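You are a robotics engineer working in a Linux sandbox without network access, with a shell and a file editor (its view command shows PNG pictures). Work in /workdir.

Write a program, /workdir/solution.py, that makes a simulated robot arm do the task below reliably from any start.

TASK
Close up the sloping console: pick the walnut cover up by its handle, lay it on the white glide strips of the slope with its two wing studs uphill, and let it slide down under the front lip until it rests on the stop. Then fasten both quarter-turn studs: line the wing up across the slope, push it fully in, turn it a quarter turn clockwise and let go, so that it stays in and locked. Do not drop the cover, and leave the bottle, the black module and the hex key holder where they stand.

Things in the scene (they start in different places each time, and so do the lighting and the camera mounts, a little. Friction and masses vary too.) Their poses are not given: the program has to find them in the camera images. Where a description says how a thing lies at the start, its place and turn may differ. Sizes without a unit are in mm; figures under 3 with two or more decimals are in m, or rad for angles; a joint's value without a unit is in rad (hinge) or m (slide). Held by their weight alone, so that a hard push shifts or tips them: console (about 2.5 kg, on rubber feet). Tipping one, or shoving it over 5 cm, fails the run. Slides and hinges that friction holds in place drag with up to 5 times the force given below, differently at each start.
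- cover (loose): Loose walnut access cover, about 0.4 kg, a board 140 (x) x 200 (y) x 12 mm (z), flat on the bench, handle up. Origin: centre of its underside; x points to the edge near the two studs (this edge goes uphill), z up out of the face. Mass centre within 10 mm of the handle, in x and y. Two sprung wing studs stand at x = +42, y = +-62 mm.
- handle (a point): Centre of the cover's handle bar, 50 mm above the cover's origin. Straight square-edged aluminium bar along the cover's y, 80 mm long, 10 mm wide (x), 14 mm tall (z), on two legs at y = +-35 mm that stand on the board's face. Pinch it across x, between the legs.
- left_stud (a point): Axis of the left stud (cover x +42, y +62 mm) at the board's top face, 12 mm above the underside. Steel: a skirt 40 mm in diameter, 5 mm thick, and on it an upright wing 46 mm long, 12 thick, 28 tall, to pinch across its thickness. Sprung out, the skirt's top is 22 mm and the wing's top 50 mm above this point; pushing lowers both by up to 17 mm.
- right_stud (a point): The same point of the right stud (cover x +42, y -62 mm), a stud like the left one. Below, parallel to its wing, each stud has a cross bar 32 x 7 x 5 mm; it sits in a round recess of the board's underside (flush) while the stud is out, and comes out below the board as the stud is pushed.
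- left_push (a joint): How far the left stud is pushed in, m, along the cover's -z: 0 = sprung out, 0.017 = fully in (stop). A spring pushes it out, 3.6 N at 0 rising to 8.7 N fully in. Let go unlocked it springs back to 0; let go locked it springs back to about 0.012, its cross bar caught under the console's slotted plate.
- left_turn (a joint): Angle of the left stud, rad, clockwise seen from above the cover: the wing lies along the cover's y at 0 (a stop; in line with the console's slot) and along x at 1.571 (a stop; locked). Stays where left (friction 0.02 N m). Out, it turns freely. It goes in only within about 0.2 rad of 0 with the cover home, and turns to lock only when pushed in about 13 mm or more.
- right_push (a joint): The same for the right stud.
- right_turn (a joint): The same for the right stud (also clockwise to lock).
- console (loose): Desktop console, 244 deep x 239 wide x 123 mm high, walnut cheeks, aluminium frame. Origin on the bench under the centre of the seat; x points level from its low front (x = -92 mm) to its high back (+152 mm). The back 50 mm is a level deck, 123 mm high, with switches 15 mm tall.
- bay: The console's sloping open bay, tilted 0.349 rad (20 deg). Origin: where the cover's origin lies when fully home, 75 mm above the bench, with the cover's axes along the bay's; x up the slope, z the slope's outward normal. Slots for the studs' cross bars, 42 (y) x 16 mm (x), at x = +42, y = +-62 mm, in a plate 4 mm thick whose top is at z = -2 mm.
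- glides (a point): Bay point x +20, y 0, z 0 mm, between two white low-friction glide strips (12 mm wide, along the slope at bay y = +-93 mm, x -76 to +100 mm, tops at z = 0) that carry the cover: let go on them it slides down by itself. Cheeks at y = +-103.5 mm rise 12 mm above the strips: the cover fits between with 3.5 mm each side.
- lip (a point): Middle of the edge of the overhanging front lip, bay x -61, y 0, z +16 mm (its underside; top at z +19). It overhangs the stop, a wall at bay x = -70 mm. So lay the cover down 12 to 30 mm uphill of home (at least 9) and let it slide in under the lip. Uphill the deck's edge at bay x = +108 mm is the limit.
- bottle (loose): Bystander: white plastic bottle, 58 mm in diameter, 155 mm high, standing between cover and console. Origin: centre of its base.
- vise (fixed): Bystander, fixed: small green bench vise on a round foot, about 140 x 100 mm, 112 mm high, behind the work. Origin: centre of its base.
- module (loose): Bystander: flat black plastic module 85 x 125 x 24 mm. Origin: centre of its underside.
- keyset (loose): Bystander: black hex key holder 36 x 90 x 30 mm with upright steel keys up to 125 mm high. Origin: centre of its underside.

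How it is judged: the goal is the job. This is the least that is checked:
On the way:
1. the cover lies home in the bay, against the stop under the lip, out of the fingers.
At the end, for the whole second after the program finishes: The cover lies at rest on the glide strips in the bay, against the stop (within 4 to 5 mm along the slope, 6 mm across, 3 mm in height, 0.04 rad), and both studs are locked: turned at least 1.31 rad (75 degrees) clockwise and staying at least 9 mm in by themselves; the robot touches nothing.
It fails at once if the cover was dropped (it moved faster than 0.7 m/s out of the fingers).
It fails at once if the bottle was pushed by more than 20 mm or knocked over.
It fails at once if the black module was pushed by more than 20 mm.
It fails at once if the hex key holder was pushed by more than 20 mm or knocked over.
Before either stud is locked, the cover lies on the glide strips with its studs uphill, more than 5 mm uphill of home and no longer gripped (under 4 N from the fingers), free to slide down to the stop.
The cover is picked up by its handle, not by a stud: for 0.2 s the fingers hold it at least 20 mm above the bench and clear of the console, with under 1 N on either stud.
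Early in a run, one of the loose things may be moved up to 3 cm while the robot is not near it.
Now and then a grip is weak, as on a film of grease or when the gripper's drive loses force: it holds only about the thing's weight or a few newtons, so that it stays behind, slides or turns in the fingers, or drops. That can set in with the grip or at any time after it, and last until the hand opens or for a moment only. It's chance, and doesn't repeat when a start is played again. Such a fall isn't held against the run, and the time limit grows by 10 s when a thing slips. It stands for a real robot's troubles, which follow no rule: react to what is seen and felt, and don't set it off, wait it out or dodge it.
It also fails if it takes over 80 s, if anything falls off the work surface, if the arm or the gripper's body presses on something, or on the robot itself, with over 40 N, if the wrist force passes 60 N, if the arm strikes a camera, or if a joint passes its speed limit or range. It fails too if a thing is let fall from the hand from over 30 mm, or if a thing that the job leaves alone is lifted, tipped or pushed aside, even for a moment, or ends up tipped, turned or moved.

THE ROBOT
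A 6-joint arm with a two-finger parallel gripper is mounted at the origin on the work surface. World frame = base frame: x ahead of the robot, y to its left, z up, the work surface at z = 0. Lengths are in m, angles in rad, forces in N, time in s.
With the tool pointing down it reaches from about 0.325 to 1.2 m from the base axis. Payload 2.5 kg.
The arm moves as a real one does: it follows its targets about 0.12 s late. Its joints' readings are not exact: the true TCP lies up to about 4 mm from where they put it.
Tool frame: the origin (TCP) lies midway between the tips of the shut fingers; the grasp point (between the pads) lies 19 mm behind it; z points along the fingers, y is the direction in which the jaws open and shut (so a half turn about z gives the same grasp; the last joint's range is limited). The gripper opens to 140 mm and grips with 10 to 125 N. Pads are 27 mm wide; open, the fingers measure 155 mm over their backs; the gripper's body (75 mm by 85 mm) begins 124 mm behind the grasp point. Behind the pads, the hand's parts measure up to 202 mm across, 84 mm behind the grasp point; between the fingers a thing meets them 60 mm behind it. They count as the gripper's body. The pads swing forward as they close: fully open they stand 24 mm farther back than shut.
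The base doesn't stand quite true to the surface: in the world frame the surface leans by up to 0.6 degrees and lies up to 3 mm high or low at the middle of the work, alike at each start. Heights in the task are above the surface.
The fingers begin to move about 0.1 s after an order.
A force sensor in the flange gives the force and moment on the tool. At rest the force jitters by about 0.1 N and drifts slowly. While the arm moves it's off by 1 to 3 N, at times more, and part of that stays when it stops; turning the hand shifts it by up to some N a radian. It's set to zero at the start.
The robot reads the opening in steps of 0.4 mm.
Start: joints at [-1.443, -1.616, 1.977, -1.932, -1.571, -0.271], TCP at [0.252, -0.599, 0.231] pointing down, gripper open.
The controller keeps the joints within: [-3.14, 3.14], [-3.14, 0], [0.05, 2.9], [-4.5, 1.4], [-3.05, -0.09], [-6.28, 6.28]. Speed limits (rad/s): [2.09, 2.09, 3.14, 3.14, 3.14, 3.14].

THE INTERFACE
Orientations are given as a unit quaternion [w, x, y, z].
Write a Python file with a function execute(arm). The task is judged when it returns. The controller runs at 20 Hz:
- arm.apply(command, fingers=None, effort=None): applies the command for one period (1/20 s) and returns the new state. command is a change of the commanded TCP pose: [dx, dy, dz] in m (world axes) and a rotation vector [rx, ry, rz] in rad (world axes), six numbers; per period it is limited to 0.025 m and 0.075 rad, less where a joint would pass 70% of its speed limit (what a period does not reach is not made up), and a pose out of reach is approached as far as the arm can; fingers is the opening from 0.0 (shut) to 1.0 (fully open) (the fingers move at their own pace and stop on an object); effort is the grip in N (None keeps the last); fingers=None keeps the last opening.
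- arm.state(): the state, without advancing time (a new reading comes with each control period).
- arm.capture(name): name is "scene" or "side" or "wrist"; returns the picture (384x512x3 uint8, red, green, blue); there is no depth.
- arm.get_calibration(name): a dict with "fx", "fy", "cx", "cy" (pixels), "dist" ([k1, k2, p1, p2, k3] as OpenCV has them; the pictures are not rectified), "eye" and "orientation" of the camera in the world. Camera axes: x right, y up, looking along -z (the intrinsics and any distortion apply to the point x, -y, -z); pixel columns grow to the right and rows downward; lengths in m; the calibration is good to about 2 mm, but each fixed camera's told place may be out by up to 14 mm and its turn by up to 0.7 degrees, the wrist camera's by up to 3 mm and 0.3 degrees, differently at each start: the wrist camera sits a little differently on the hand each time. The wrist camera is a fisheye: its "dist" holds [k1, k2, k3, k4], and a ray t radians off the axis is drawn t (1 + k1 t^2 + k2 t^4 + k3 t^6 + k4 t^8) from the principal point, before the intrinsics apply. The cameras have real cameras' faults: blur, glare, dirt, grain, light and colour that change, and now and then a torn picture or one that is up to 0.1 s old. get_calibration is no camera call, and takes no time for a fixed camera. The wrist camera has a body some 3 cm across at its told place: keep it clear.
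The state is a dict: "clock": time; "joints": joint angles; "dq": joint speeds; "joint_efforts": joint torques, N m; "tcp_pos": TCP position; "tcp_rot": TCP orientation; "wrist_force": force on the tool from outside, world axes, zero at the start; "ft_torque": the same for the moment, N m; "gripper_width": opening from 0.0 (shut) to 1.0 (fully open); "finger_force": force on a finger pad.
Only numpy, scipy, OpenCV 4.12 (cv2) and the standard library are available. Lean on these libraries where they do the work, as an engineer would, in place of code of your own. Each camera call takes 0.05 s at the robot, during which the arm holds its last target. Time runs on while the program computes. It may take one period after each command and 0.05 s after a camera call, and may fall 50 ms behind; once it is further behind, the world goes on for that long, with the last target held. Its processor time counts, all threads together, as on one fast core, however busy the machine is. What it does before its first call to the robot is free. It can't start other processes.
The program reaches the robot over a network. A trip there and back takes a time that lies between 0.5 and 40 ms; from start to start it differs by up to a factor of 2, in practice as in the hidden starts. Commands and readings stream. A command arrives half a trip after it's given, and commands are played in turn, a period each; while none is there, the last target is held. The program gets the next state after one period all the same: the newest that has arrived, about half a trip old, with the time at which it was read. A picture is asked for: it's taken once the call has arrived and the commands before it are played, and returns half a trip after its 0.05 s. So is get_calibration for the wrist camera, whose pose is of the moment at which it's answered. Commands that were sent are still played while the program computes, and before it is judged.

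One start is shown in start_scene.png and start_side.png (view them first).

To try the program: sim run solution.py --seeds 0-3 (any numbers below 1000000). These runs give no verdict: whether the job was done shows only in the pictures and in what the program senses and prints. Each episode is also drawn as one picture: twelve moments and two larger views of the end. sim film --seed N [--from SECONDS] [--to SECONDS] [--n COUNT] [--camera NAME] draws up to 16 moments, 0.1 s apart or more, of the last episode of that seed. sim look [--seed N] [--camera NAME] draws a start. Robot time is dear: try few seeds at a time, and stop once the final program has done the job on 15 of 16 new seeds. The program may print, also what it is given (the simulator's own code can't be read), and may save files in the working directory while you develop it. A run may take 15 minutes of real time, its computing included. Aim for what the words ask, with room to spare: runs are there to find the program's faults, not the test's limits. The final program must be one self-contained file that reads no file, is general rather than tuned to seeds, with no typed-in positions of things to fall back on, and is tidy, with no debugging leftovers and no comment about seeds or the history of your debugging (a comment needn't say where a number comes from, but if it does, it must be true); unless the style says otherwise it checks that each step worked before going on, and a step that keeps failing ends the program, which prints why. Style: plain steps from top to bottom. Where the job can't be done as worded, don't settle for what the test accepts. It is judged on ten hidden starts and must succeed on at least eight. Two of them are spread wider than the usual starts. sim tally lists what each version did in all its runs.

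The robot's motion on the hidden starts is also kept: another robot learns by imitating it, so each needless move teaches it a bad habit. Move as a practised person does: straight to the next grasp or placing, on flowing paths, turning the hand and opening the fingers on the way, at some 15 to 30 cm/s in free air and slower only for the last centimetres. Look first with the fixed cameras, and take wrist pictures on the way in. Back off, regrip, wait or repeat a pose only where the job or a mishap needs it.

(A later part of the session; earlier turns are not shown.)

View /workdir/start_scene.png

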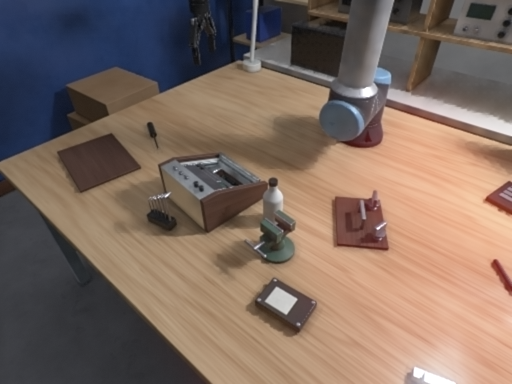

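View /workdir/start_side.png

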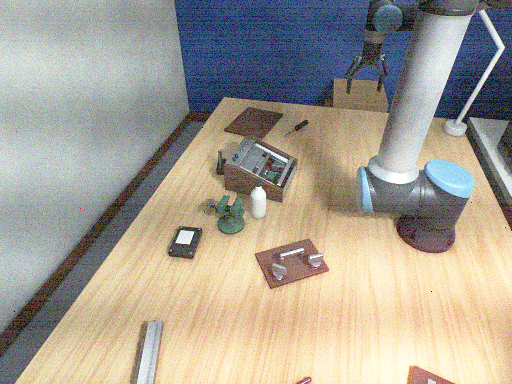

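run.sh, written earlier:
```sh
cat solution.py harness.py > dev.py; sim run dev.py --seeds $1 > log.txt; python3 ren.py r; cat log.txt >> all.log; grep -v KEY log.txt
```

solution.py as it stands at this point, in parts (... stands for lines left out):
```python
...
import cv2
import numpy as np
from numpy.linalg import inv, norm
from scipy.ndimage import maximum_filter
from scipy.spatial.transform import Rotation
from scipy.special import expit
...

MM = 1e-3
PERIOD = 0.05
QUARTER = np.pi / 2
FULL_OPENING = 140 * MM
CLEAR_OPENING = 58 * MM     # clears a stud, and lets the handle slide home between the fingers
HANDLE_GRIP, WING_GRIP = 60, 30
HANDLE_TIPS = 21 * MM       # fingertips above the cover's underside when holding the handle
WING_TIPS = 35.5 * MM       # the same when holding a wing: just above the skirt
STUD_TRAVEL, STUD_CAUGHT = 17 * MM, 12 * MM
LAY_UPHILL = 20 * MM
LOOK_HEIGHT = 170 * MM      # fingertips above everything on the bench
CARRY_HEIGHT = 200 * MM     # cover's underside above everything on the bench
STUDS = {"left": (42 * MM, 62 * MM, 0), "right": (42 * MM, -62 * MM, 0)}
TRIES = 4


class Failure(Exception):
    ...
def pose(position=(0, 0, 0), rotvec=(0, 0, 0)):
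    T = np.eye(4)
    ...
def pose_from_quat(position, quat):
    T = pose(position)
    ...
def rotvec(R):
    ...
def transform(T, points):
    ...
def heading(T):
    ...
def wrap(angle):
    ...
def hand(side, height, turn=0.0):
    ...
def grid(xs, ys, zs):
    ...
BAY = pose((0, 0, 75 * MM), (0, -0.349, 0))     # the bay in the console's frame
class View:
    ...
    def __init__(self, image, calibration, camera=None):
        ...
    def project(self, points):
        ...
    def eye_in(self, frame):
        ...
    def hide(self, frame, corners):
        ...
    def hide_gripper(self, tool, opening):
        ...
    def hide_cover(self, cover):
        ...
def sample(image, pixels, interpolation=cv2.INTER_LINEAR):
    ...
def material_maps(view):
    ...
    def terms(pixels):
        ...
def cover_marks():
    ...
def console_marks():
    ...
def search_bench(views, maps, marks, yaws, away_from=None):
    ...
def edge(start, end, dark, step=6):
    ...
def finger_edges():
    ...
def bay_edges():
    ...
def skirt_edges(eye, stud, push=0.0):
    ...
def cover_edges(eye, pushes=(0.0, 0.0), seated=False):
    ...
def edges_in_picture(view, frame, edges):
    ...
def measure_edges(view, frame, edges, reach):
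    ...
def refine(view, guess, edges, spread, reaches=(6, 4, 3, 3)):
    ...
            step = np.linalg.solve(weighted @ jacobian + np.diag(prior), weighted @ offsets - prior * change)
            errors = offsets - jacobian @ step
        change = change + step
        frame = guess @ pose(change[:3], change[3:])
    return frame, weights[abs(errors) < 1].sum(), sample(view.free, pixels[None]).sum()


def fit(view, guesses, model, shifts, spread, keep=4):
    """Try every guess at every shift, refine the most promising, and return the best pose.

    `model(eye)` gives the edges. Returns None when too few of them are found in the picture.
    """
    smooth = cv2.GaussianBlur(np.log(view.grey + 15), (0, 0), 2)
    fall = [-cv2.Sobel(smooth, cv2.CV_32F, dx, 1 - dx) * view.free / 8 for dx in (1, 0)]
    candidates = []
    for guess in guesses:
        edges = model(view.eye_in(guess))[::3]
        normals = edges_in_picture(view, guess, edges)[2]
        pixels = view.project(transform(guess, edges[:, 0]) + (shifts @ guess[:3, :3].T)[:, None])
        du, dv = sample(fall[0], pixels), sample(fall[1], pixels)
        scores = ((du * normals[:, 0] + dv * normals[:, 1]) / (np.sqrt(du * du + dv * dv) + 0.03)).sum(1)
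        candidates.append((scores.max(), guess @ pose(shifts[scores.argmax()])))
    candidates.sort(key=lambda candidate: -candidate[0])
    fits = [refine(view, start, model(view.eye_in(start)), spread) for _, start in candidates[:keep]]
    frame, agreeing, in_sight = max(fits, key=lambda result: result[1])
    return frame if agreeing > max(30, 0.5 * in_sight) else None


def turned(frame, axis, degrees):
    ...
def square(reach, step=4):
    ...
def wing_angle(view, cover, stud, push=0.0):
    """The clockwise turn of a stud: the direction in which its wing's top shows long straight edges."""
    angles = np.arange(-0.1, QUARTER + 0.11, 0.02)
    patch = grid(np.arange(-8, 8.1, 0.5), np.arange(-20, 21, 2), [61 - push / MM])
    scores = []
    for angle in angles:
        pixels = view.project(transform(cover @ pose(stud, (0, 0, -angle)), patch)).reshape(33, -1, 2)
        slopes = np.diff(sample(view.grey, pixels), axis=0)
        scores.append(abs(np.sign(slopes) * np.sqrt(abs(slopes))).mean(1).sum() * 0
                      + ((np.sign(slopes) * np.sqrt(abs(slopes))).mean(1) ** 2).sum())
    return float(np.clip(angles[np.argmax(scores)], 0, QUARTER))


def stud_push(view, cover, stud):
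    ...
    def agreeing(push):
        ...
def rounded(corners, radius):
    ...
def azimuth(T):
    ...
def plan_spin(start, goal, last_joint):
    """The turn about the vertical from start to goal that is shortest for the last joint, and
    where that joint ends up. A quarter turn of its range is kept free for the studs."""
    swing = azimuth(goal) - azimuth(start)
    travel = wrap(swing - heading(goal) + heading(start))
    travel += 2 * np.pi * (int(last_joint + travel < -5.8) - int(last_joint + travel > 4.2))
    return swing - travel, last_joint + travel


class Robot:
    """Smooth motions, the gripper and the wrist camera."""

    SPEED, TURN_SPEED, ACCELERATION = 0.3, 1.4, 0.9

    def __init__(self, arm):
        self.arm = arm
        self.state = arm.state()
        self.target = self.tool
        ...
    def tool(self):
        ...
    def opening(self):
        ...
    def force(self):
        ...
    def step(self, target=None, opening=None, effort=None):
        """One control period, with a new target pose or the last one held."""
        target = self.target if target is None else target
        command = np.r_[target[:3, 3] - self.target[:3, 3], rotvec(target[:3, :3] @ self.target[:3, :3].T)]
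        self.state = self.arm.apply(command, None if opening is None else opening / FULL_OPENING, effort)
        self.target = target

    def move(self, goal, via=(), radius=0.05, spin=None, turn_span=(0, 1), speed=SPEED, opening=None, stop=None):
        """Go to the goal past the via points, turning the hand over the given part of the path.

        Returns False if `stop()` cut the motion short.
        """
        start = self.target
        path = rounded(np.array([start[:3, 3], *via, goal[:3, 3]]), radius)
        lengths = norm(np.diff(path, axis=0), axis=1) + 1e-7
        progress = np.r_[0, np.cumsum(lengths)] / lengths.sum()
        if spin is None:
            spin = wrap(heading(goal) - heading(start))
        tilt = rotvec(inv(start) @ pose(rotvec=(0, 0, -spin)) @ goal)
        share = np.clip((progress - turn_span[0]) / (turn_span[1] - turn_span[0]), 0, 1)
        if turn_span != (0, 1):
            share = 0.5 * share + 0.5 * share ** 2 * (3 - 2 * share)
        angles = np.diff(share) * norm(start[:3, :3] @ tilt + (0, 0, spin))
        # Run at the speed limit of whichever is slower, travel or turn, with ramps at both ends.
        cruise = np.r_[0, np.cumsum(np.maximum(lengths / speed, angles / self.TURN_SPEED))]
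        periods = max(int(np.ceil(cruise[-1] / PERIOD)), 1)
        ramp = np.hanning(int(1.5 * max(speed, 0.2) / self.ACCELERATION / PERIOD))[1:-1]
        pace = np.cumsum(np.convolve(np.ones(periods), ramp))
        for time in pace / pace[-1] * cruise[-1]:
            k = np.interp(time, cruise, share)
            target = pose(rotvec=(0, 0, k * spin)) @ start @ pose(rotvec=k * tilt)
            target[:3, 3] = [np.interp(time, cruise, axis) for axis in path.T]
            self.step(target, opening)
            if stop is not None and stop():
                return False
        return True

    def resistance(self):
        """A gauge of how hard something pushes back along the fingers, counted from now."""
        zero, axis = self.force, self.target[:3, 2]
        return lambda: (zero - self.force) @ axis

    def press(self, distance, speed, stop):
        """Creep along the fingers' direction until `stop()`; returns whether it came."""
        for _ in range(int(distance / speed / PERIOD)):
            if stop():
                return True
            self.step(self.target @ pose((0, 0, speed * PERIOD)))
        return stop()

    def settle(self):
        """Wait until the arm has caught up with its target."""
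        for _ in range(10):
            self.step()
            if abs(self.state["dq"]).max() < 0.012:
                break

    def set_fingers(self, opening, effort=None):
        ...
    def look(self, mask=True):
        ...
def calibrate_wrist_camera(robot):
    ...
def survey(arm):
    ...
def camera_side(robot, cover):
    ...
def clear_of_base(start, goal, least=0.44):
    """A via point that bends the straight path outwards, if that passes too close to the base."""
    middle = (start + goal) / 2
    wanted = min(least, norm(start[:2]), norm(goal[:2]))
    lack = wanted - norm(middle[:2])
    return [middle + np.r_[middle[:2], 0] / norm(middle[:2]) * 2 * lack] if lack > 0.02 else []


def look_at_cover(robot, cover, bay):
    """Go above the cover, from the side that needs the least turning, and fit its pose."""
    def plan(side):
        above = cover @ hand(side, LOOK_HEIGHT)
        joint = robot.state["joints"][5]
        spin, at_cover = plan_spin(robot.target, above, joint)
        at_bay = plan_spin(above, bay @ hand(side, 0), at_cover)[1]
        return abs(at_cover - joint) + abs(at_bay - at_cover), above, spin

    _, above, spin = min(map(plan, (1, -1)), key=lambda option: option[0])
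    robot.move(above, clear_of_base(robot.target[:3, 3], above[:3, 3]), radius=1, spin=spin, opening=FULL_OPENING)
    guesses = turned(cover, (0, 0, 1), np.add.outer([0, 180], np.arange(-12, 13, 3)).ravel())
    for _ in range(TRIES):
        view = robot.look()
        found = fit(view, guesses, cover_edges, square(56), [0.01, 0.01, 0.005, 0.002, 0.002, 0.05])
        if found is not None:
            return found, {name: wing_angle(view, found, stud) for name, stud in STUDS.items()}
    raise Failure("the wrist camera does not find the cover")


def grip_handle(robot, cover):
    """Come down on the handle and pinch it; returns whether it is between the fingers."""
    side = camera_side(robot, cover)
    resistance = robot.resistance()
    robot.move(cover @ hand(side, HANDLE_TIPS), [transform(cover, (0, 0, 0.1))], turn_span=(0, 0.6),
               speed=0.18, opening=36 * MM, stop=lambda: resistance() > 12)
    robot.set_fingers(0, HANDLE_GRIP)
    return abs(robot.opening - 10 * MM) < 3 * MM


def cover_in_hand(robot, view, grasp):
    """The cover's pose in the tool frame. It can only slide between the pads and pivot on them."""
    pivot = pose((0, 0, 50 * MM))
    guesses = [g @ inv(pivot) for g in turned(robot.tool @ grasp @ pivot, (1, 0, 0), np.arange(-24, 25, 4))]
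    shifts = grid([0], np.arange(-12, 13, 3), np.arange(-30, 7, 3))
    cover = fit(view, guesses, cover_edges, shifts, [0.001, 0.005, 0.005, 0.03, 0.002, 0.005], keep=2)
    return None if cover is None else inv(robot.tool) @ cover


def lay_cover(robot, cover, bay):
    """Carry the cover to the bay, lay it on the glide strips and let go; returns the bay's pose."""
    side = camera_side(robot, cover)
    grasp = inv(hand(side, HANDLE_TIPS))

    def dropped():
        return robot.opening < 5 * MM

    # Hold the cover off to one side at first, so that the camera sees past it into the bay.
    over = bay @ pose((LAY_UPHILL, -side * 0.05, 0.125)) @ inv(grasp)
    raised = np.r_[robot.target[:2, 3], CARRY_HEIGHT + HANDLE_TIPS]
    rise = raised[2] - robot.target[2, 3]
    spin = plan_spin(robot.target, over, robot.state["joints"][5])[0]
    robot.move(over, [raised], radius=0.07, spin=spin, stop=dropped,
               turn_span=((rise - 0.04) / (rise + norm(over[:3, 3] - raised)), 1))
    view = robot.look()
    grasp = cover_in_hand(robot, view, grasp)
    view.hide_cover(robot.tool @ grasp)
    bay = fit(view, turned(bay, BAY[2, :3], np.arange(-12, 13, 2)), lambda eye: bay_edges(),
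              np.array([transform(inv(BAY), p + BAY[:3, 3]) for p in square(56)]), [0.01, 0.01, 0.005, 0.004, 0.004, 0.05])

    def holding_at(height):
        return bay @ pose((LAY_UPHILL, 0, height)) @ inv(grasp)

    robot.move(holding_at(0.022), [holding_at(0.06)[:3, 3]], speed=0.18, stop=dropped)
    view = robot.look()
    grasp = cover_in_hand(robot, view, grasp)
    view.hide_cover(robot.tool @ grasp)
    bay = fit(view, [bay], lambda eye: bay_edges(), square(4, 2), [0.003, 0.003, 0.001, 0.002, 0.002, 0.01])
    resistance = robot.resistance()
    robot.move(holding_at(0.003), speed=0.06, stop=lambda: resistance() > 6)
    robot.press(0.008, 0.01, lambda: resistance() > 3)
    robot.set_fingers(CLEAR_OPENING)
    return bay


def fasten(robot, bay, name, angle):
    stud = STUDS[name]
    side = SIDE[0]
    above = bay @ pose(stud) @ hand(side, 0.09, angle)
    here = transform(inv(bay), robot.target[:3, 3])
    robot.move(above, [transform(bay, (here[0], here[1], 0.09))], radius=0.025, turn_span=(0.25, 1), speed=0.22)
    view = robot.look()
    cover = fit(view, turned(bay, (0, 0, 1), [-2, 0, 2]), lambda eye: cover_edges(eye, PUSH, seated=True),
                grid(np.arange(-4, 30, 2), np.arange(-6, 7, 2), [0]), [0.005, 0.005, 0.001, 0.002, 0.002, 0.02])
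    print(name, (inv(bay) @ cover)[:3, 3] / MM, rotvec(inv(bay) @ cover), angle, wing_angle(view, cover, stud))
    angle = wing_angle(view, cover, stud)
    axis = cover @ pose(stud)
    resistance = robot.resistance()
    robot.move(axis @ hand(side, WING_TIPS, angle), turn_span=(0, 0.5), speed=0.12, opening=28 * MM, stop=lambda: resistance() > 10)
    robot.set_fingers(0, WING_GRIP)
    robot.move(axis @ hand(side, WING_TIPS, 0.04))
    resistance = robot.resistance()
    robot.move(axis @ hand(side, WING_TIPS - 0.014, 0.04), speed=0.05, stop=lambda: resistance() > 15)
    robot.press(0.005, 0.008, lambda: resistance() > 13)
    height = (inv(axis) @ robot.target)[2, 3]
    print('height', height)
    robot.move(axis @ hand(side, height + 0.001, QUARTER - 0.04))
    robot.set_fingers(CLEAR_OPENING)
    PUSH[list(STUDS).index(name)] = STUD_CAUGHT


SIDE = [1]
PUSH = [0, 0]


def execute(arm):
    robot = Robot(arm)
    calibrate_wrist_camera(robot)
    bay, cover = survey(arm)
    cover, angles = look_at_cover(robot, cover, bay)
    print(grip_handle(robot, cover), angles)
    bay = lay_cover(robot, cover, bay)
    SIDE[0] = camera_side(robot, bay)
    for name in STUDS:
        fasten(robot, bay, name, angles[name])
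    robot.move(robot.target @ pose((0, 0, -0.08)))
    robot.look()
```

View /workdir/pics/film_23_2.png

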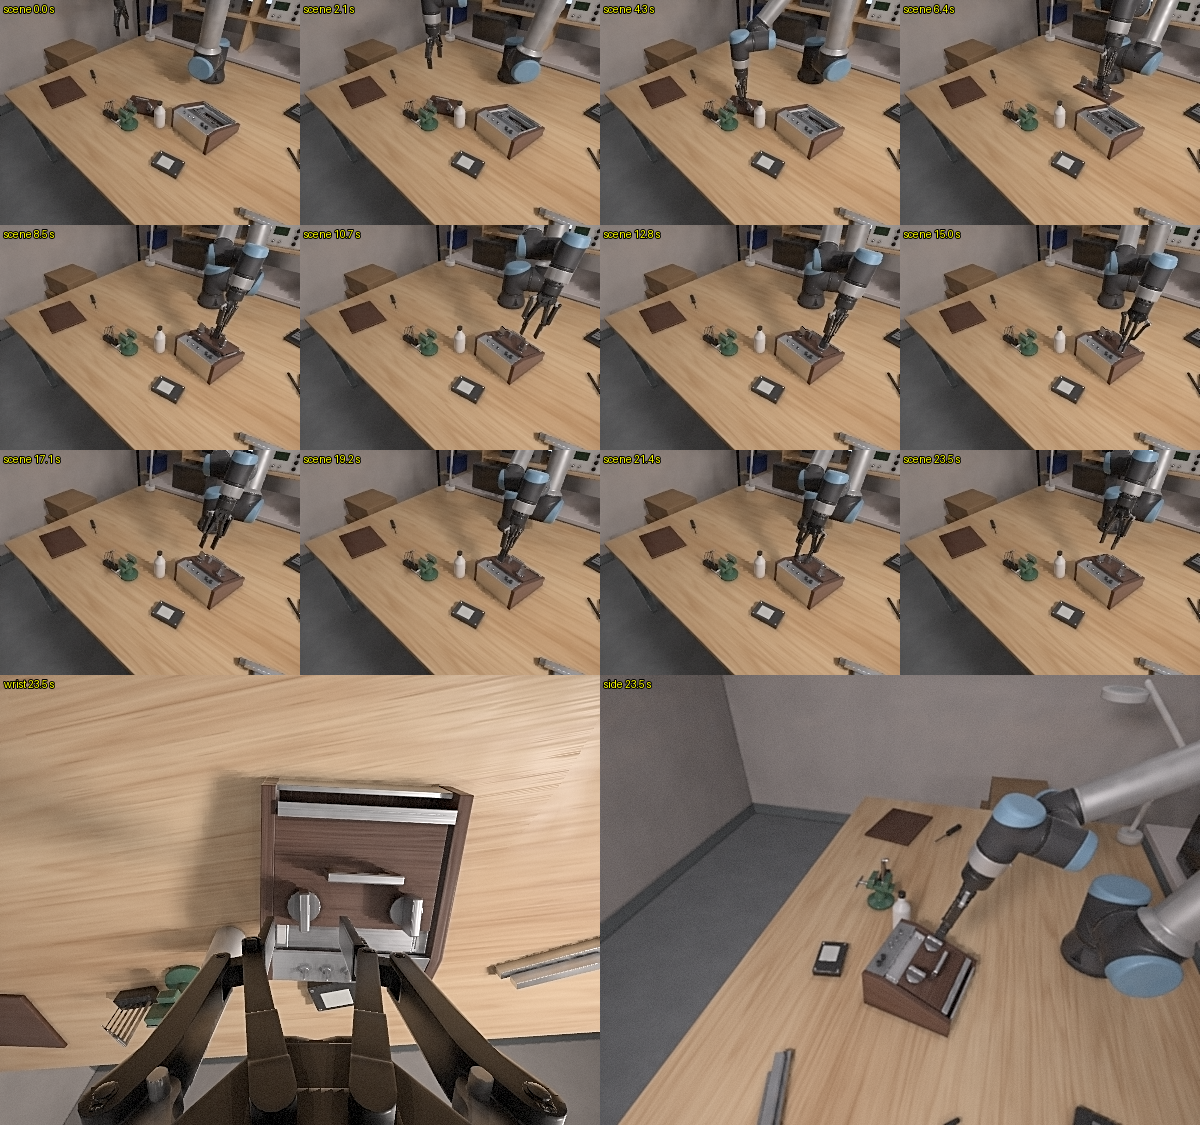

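```bash
cd /workdir; python3 - <<'E'
s=open('solution.py').read()
i=s.index('def look_at_cover(')
s=s[:i]+'''def look_at_cover(robot, cover, bay):
    """Go above the cover, from the side that needs the least turning, and fit its pose.

    Returns the pose and the turn of each stud, or None if the cover is not about there.
    """
    def plan(side):
        above = cover @ hand(side, LOOK_HEIGHT)
        joint = robot.state["joints"][5]
        spin, at_cover = plan_spin(robot.target, above, joint)
        at_bay = plan_spin(above, bay @ hand(side, 0), at_cover)[1]
        return abs(at_cover - joint) + abs(at_bay - at_cover), above, spin

    _, above, spin = min(map(plan, (1, -1)), key=lambda option: option[0])
    robot.move(above, clear_of_base(robot.target[:3, 3], above[:3, 3]), radius=1, spin=spin, opening=FULL_OPENING)
    guesses = turned(cover, (0, 0, 1), np.add.outer([0, 180], np.arange(-12, 13, 3)).ravel())
    for _ in range(TRIES):
        view = robot.look()
        found = fit(view, guesses, cover_edges, square(56), [0.01, 0.01, 0.005, 0.002, 0.002, 0.05])
        if found is not None:
            return found, {name: wing_angle(view, found, stud) for name, stud in STUDS.items()}
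    raise Failure("the wrist camera does not find the cover")


def grip_handle(robot, cover):
    """Come down on the handle and pinch it; returns whether it is between the fingers."""
    resistance = robot.resistance()
    arrived = robot.move(cover @ hand(camera_side(robot, cover), HANDLE_TIPS), [transform(cover, (0, 0, 0.1))],
                         turn_span=(0, 0.6), speed=0.18, opening=36 * MM, stop=lambda: resistance() > 10)
    if arrived:
        robot.set_fingers(0, HANDLE_GRIP)
    return arrived and robot.holds(HANDLE_WIDTH)


def cover_in_hand(robot, view, grasp):
    """The cover's pose in the tool frame. It can only slide between the pads and pivot on them."""
    pivot = pose((0, 0, 50 * MM))
    angles = sorted(range(-28, 29, 4), key=abs)
    guesses = [g @ inv(pivot) for g in turned(robot.tool @ grasp @ pivot, (1, 0, 0), angles)]
    shifts = grid([0], np.arange(-15, 16, 3), np.arange(-36, 7, 3))
    cover = fit(view, guesses, cover_edges, shifts, [0.001, 0.005, 0.005, 0.03, 0.002, 0.005], keep=2, share=0.4)
    return None if cover is None else inv(robot.tool) @ cover


def carry_cover(robot, cover, bay):
    """Lift the cover over the bystanders and bring it above the bay; returns whether it came along."""
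    side = camera_side(robot, cover)
    # Stop a little to one side, so that the camera sees past the cover into the bay.
    over = bay @ pose((LAY_UPHILL, -side * 0.05, 0.125)) @ hand(side, HANDLE_TIPS)
    raised = np.r_[robot.target[:2, 3], CARRY_HEIGHT + HANDLE_TIPS]
    rise = raised[2] - robot.target[2, 3]
    turn_from = max(rise - 0.04, 0) / (rise + norm(over[:3, 3] - raised))
    return robot.move(over, [raised], radius=0.07, spin=plan_spin(robot.target, over, robot.state["joints"][5])[0],
                      turn_span=(turn_from, 1), stop=lambda: not robot.holds(HANDLE_WIDTH))


def look_at_bay(robot, bay):
    """From above the bay, fit its exact pose and that of the cover in the tool frame."""
    nominal = inv(hand(camera_side(robot, bay), HANDLE_TIPS))
    guesses = turned(bay, BAY[2, :3], np.arange(-12, 13, 2))
    for _ in range(TRIES):
        view = robot.look()
        grasp = cover_in_hand(robot, view, nominal)
        if grasp is not None:
            view.hide_cover(robot.tool @ grasp)
            found = fit(view, guesses, lambda eye: bay_edges(), square(56) @ BAY[:3, :3],
                        [0.01, 0.01, 0.005, 0.004, 0.004, 0.05], share=0.6)
            if found is not None:
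                return found, grasp
    raise Failure("the wrist camera does not find the bay beside the held cover")


def lay_cover(robot, bay, grasp):
    """Lower the cover onto the glide strips, uphill of the lip, and let it slide."""
    def holding_at(height):
        return bay @ pose((LAY_UPHILL, 0, height)) @ inv(grasp)

    resistance = robot.resistance()
    if robot.move(holding_at(0.003), [holding_at(0.055)[:3, 3]], radius=0.03, turn_span=(0, 0.6), speed=0.18,
                  slow_over=0.02, stop=lambda: resistance() > 8 or not robot.holds(HANDLE_WIDTH)):
        robot.press(0.008, lambda: resistance() > 3)
    robot.set_fingers(CLEAR_OPENING)


def hover_over_stud(robot, bay, name, angle):
    """Rise clear of handle and wings, and go above a stud with the jaws across its wing."""
    above = bay @ pose(STUDS[name]) @ hand(robot.side, HOVER_HEIGHT, angle)
    x, y, _ = transform(inv(bay), robot.target[:3, 3])
    robot.move(above, [transform(bay, (x, y, HOVER_HEIGHT))], radius=0.025, turn_span=(0.25, 1), speed=0.22,
               opening=CLEAR_OPENING)


def cover_in_bay(robot, bay, pushes):
    """Fit the cover lying in the bay; returns the view and its pose, or None for the pose."""
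    for _ in range(2):
        view = robot.look()
        cover = fit(view, turned(bay, (0, 0, 1), [0, -2, 2]), lambda eye: cover_edges(eye, pushes, seated=True),
                    grid(np.arange(-4, 32, 2), np.arange(-6, 7, 2), [0]), [0.005, 0.005, 0.001, 0.002, 0.002, 0.02])
        if cover is not None:
            break
    return view, cover


def lock_stud(robot, cover, name, angle):
    """Pinch the wing, line it up with the slot, push it fully in and turn it a quarter."""
    def holding(height, turn):
        return cover @ pose(STUDS[name]) @ hand(robot.side, height, turn)

    resistance = robot.resistance()
    robot.move(holding(WING_TIPS, angle), turn_span=(0, 0.5), speed=0.15, slow_over=0.008, opening=28 * MM,
               stop=lambda: resistance() > 10)
    robot.set_fingers(0, WING_GRIP)
    robot.move(holding(WING_TIPS, STOP_MARGIN))
    robot.move(holding(WING_TIPS - STUD_TRAVEL + 3 * MM, STOP_MARGIN), speed=0.04, stop=lambda: resistance() > 16)
    robot.press(0.006, lambda: resistance() > 13)
    height = (inv(cover) @ robot.target)[2, 3]
    print('height', height)
    robot.move(holding(height + 1 * MM, STOP_MARGIN))
    robot.move(holding(height + 1 * MM, QUARTER - STOP_MARGIN))
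    robot.set_fingers(24 * MM)


def execute(arm):
    robot = Robot(arm)
    calibrate_wrist_camera(robot)
    bay, cover = survey(arm)
    cover, angles = look_at_cover(robot, cover, bay)
    print(angles)
    assert grip_handle(robot, cover)
    assert carry_cover(robot, cover, bay)
    bay, grasp = look_at_bay(robot, bay)
    robot.side = camera_side(robot, bay)
    G = hand(robot.side, HANDLE_TIPS) @ grasp
    print('slip', G[:3, 3].round(4), rotvec(G).round(3))
    lay_cover(robot, bay, grasp)
    pushes = [0, 0]
    for i, name in enumerate(STUDS):
        hover_over_stud(robot, bay, name, angles[name])
        view, cover = cover_in_bay(robot, bay, pushes)
        angle = wing_angle(view, cover, STUDS[name])
        print(name, (inv(bay) @ cover)[:3, 3].round(4), rotvec(inv(bay) @ cover).round(3), angle, stud_push(view, cover, STUDS[name]))
        lock_stud(robot, cover, name, angle)
        pushes[i] = STUD_CAUGHT
    robot.move(robot.target @ pose((0, 0, -0.075)), opening=CLEAR_OPENING)
    view, cover = cover_in_bay(robot, bay, pushes)
    print('end', (inv(bay) @ cover)[:3, 3].round(4), rotvec(inv(bay) @ cover).round(3), [(wing_angle(view, cover, s, STUD_CAUGHT), stud_push(view, cover, s)) for s in STUDS.values()])
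'''
def rep(a,b):
    global s
    assert s.count(a)==1,a
    s=s.replace(a,b)
rep('''HANDLE_TIPS = 21''','''HANDLE_WIDTH, WING_WIDTH = 10 * MM, 12 * MM
HANDLE_TIPS = 21''')
rep('''LAY_UPHILL = 20 * MM
''','''STOP_MARGIN = 0.04          # a wing is turned to this short of its stops
LAY_UPHILL = 20 * MM
HOVER_HEIGHT = 90 * MM      # fingertips above the wings, counted from the bay
''')
rep('spread, keep=4):','spread, keep=4, share=0.5):')
rep('''    fits = [refine(view, start, model(view.eye_in(start)), spread) for _, start in candidates[:keep]]''',
'''    starts = [guesses[0]] + [start for _, start in candidates[:keep]]
    fits = [refine(view, start, model(view.eye_in(start)), spread) for start in starts]''')
rep('0.5 * in_sight','share * in_sight')
rep('''        scores.append(abs(np.sign(slopes) * np.sqrt(abs(slopes))).mean(1).sum() * 0
                      + ((np''','''        scores.append(((np''')
rep('''    def move(self, goal, via=(), radius=0.05, spin=None, turn_span=(0, 1), speed=SPEED, opening=None, stop=None):''',
'''    def move(self, goal, via=(), radius=0.05, spin=None, turn_span=(0, 1), speed=SPEED, slow_over=0.0,
             opening=None, stop=None):''')
rep('''        cruise = np.r_[0, np.cumsum(np.maximum(lengths / speed, angles / self.TURN_SPEED))]''',
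'''        remaining = (1 - progress[1:]) * lengths.sum()
        speeds = np.interp(remaining, [slow_over, slow_over + 0.02], [self.NEAR_SPEED if slow_over else speed, speed])
        cruise = np.r_[0, np.cumsum(np.maximum(lengths / speeds, angles / self.TURN_SPEED))]''')
rep('''    SPEED, TURN_SPEED, ACCELERATION = 0.3, 1.4, 0.9''','''    SPEED, NEAR_SPEED, CREEP_SPEED, TURN_SPEED, ACCELERATION = 0.3, 0.05, 0.008, 1.4, 0.9''')
i=s.index('    def press(');j=s.index('    def settle(')
s=s[:i]+'''    def press(self, distance, stop):
        """Creep along the fingers' direction until `stop()`, and go no deeper; returns whether it came."""
        for _ in range(int(distance / self.CREEP_SPEED / PERIOD)):
            self.step(self.target @ pose((0, 0, self.CREEP_SPEED * PERIOD)))
            if stop():
                self.step(self.target @ pose((0, 0, (inv(self.target) @ self.tool)[2, 3])))
                return True
        return False

    def holds(self, width):
        """Whether the fingers are shut on something this wide. The pads give a little."""
        return -4 * MM < self.opening - width < 3 * MM

'''+s[j:]
rep('''            if stop is not None and stop():
                return False
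        return True
''','''            if stop is not None and stop():
                self.halt()
                return False
        return True

    def halt(self):
        """Bring the target back to where the arm is, so that it does not push on."""
        back = self.tool[:3, 3] - self.target[:3, 3]
        self.step(pose(back * min(1, 0.02 / (norm(back) + 1e-9))) @ self.target)
''')
open('solution.py','w').write(s)
E
bash run.sh 0-7
```

```text
seed 0: ran (23.54 s, 0.39 s of it while the program computed)
  peaks (forces smoothed over 0.04 s; joint_speed as a share of its limit): {'wrist_N': 30.02, 'joint_speed': 0.56}
  printed:
      fit t=0.2 78/78  [ 250.7 -598.   233. ] [-180.    -0.   -67.1]
      fit t=2.9 154/198  [ 575.2 -208.3   -2. ] [ -0.   -0.  -44.9]
    {'left': 0.28, 'right': 0.8200000000000002}
      fit t=6.6 75/98  [485.4 149.3 197.3] [ -0.2 -19.9 -14.9]
      fit t=6.8 95/108  [530.  185.2  71. ] [ -0.5 -20.  -13.8]
    slip [-0.0003 -0.0006 -0.0013] [-0.003  0.     0.001]
      fit t=10.3 49/64  [531.2 185.2  71.4] [ -0.6 -20.  -13.3]
    left [ 0.0013  0.0002 -0.0001] [-0.    -0.     0.008] 0.28 0.0
    height 0.018532741855156784
      fit t=16.4 90/117  [531.1 186.6  71.7] [ -0.5 -20.  -13.7]
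    right [0.0009 0.0016 0.0004] [0.    0.    0.001] 0.8000000000000002 0.0
    height 0.01831248220590588
      fit t=22.2 61/96  [530.4 186.8  71.7] [ -0.6 -20.  -13.2]
    end [0.0003 0.0017 0.0007] [ 0.    -0.     0.009] [(1.4800000000000002, 0.012), (1.5400000000000003, 0.012)]
seed 1: ran (26.04 s, 0.4 s of it while the program computed)
  peaks (forces smoothed over 0.04 s; joint_speed as a share of its limit): {'wrist_N': 24.38, 'joint_speed': 0.5}
  printed:
      fit t=0.2 78/78  [ 253.4 -597.4  232.1] [-180.     0.   -67.1]
      fit t=4.5 135/198  [517.5 328.1  -5.7] [ 0.   0.  36.3]
    {'left': 0.5800000000000002, 'right': 0.42000000000000015}
      fit t=8.8 69/99  [ 525.8 -206.1  198.1] [ -0.1 -19.9  14.9]
      fit t=8.9 114/116  [ 559.3 -250.    74.9] [  0. -20.  13.]
    slip [-0.0003 -0.0005 -0.0007] [-0.003  0.001 -0.001]
      fit t=12.5 62/122  [ 560.1 -249.8   74.4] [  0.2 -20.   12.6]
    left [ 0.0007  0.0001 -0.0007] [ 0.     0.001 -0.007] 0.5600000000000002 0.0
    height 0.01846973613023835
      fit t=19.0 39/66  [ 558.9 -252.    74.5] [  0. -20.  13.]
    right [-0.0009 -0.0019 -0.0001] [ 0.     0.    -0.001] 0.42000000000000015 0.0
    height 0.018686923183290516
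      fit t=24.6 54/115 REJECT [ 561.2 -252.3   75.3] [  0.5 -20.   11.5]
      fit t=24.7 62/116  [ 561.1 -254.1   74.3] [ -0.3 -20.   13.9]
    end [ 0.0006 -0.0044 -0.0009] [-0.     0.001  0.015] [(1.5400000000000003, 0.012), (1.5200000000000002, 0.012)]
seed 2: ran (24.17 s, 0.34 s of it while the program computed)
  peaks (forces smoothed over 0.04 s; joint_speed as a share of its limit): {'wrist_N': 22.93, 'joint_speed': 0.53}
  printed:
      fit t=0.2 78/78  [ 250.6 -597.6  231.3] [179.9   0.  -67.2]
      fit t=3.0 145/198  [ 546.3 -144.4   -2.2] [-0.   0.  20.8]
    {'left': 0.7200000000000002, 'right': 0.3800000000000001}
      fit t=7.2 68/100  [450.6 301.2 198.2] [ -0.4 -19.9 -10. ]
      fit t=7.3 96/99  [461.9 259.5  70.8] [ -0.2 -20.  -11.7]
    slip [-0.0002 -0.0001 -0.0004] [-0.006  0.    -0.001]
      fit t=10.8 87/122  [462.  259.3  70.8] [ -0.2 -20.  -11.5]
    left [ 0.0002 -0.0002 -0.0001] [ 0.    -0.     0.003] 0.7200000000000002 0.0
    height 0.018341795412767654
      fit t=17.4 50/73  [461.3 257.4  70.7] [ -0.3 -20.  -11.4]
    right [-0.0001 -0.0022 -0.0001] [0.    0.    0.005] 0.3600000000000001 0.0
    height 0.019042268898828124
      fit t=22.9 63/116  [461.1 256.7  71.4] [ -0.3 -20.  -11.4]
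    end [ 0.     -0.003   0.0006] [ 0.    -0.     0.005] [(1.5200000000000002, 0.012), (1.5200000000000002, 0.012)]
seed 3: stopped at 4.83 s: the force at the wrist passed 60 N (4.83 s, 0.3 s of it while the program computed)
  peaks (forces smoothed over 0.04 s; joint_speed as a share of its limit): {'wrist_N': 77.97, 'joint_speed': 0.32}
  printed:
      fit t=0.2 73/78  [ 252.  -599.5  233.2] [180.    0.  -67.1]
      fit t=3.9 154/198  [561.6 150.9  -4.3] [-0.   0.   4.9]
    {'left': 0.44000000000000017, 'right': 0.3600000000000001}
seed 4: ran (24.52 s, 0.42 s of it while the program computed)
  peaks (forces smoothed over 0.04 s; joint_speed as a share of its limit): {'wrist_N': 30.16, 'joint_speed': 0.53}
  printed:
      fit t=0.2 66/78  [ 252.1 -599.9  229.8] [-180.     0.   -67.1]
      fit t=2.5 130/198  [ 522.8 -312.8   -2.2] [  0.   0. 121.]
    {'left': 0.40000000000000013, 'right': 0.3800000000000001}
      fit t=7.9 77/99  [442.4 293.1 198.6] [ -0.1 -19.9 -10. ]
      fit t=8.0 110/117  [462.6 235.9  71. ] [ -0.1 -20.  -11.8]
    slip [-0.0001 -0.0001  0.    ] [-0.002  0.     0.   ]
      fit t=11.4 82/122  [462.8 235.6  70.6] [ -0.1 -20.  -11.9]
    left [ 0.0002 -0.0002 -0.0004] [ 0.     0.    -0.001] 0.3800000000000001 0.0
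    height 0.018643686488847927
      fit t=17.7 52/71  [461.7 233.4  70.6] [ -0.2 -20.  -11.5]
    right [-0.0005 -0.0026 -0.0002] [ 0.    -0.     0.005] 0.3800000000000001 0.0
    height 0.019470134794395952
      fit t=23.2 63/116  [461.2 232.3  71.3] [ -0.1 -20.  -11.6]
    end [-0.0005 -0.0038  0.0005] [ 0.    -0.     0.003] [(1.5200000000000002, 0.012), (1.5000000000000002, 0.012)]
seed 5: ran (26.86 s, 0.38 s of it while the program computed)
  peaks (forces smoothed over 0.04 s; joint_speed as a share of its limit): {'wrist_N': 29.29, 'joint_speed': 0.52}
  printed:
      fit t=0.2 78/78  [ 252.1 -601.6  230.6] [179.9  -0.  -67.2]
      fit t=4.1 165/198  [543.1 239.2  -4.7] [   0.    -0.  -150.2]
    {'left': 0.7000000000000002, 'right': 0.18000000000000002}
      fit t=9.4 66/98  [ 503.7 -367.9  194.8] [  1.1 -20.   -5. ]
      fit t=9.6 90/116  [ 525.5 -320.4   75.8] [  0.4 -20.   -6.2]
    slip [ 0.0008 -0.0003 -0.0044] [ 0.019 -0.     0.001]
      fit t=13.5 49/68  [ 525.6 -319.2   75.4] [  0.2 -20.   -5.5]
    left [-0.0002  0.0012 -0.0003] [0.    0.    0.011] 0.7000000000000002 0.0
    height 0.018272738829093527
      fit t=20.2 82/122  [ 525.6 -323.1   74.9] [  0.5 -20.   -6.5]
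    right [-0.     -0.0027 -0.001 ] [ 0.     0.    -0.005] 0.16000000000000006 0.0
    height 0.019304169995412415
      fit t=25.6 64/95  [ 523.8 -321.5   75.7] [  0.3 -20.   -6. ]
    end [-0.0015 -0.0013  0.0005] [ 0.    -0.     0.003] [(1.5000000000000002, 0.012), (1.5400000000000003, 0.012)]
seed 6: ran (24.23 s, 0.38 s of it while the program computed)
  peaks (forces smoothed over 0.04 s; joint_speed as a share of its limit): {'wrist_N': 28.54, 'joint_speed': 0.5}
  printed:
      fit t=0.2 78/78  [ 251.3 -599.4  233.7] [-180.    0.  -67.]
      fit t=3.0 155/198  [ 518.8 -144.2   -2.5] [ -0.   0. -24.]
    {'left': 0.42000000000000015, 'right': 0.08000000000000004}
      fit t=7.0 52/98  [486.8 303.4 197.2] [ -1.  -19.9  -4.9]
      fit t=7.1 95/112  [508.8 343.6  71.7] [  0.2 -20.   -3.6]
    slip [ 0.0011 -0.0006 -0.0018] [-0.017  0.     0.001]
      fit t=10.8 44/67  [508.7 345.4  71.4] [  0.2 -20.   -3.8]
    left [-0.0003  0.0018 -0.0002] [ 0.    -0.    -0.002] 0.40000000000000013 0.0
    height 0.01835698710866679
      fit t=17.4 72/122  [509.4 340.7  71. ] [  0.1 -20.   -3.5]
    right [ 0.0005 -0.0029 -0.0009] [0.    0.    0.002] 0.08000000000000004 0.0
    height 0.01839338525162096
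      fit t=22.8 41/95 REJECT [509.7 342.9  72. ] [  0.9 -20.   -5.9]
      fit t=22.9 42/96 REJECT [507.8 341.4  71. ] [  0.2 -20.   -3.7]
    Traceback (most recent call last):
      File "/workdir/dev.py", line 723, in execute
        try: _execute(_Arm(arm))
             ~~~~~~~~^^^^^^^^^^^
      File "/workdir/dev.py", line 699, in execute
        print('end', (inv(bay) @ cover)[:3, 3].round(4), rotvec(inv(bay) @ cover).round(3), [(wing_angle(view, cover, s, STUD_CAUGHT), stud_push(view, cover, s)) for s in STUDS.values()])
                      ~~~~~~~~~^~~~~~~
    ValueError: matmul: Input operand 1 does not have enough dimensions (has 0, gufunc core with signature (n?,k),(k,m?)->(n?,m?) requires 1)
    
seed 7: ran (24.56 s, 0.4 s of it while the program computed)
  peaks (forces smoothed over 0.04 s; joint_speed as a share of its limit): {'wrist_N': 24.76, 'joint_speed': 0.53}
  printed:
      fit t=0.2 78/78  [ 252.5 -598.9  232.8] [180.   -0.  -67.1]
      fit t=4.0 148/198  [553.2 202.1  -3.9] [ -0.    0.  -25.7]
    {'left': 0.40000000000000013, 'right': 0.3600000000000001}
      fit t=8.0 72/98  [ 529.5 -213.5  197.9] [ -1.7 -19.9  -9.8]
      fit t=8.1 103/122  [ 583.4 -176.7   74.2] [ -0.8 -20.   -7.7]
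    slip [-0.     -0.0007 -0.0008] [-0.029  0.     0.004]
      fit t=11.4 46/64  [ 582.5 -175.6   73.5] [ -0.4 -20.   -8.7]
    left [-0.0012  0.001  -0.0003] [-0.    -0.    -0.017] 0.3800000000000001 0.0
    height 0.019124906849131235
      fit t=17.7 95/122  [ 583.8 -172.4   73.6] [ -0.7 -20.   -7.9]
    right [-0.0004  0.0043 -0.0004] [ 0.     0.    -0.003] 0.3600000000000001 0.0
    height 0.018669441022956854
      fit t=23.2 68/96  [ 582.4 -171.7   73.7] [ -0.8 -20.   -7.6]
    end [-0.0017  0.0049  0.0002] [ 0.    -0.     0.001] [(1.5200000000000002, 0.012), (1.5400000000000003, 0.012)]
seed 0 drawn, picture: /workdir/pics/film_31_0.png
seed 1 drawn, picture: /workdir/pics/film_31_1.png
seed 2 drawn, picture: /workdir/pics/film_31_2.png
seed 3 drawn, picture: /workdir/pics/film_31_3.png
seed 4 drawn, picture: /workdir/pics/film_31_4.png
seed 5 drawn, picture: /workdir/pics/film_31_5.png
seed 6 drawn, picture: /workdir/pics/film_31_6.png
seed 7 drawn, picture: /workdir/pics/film_31_7.png
8 run
```

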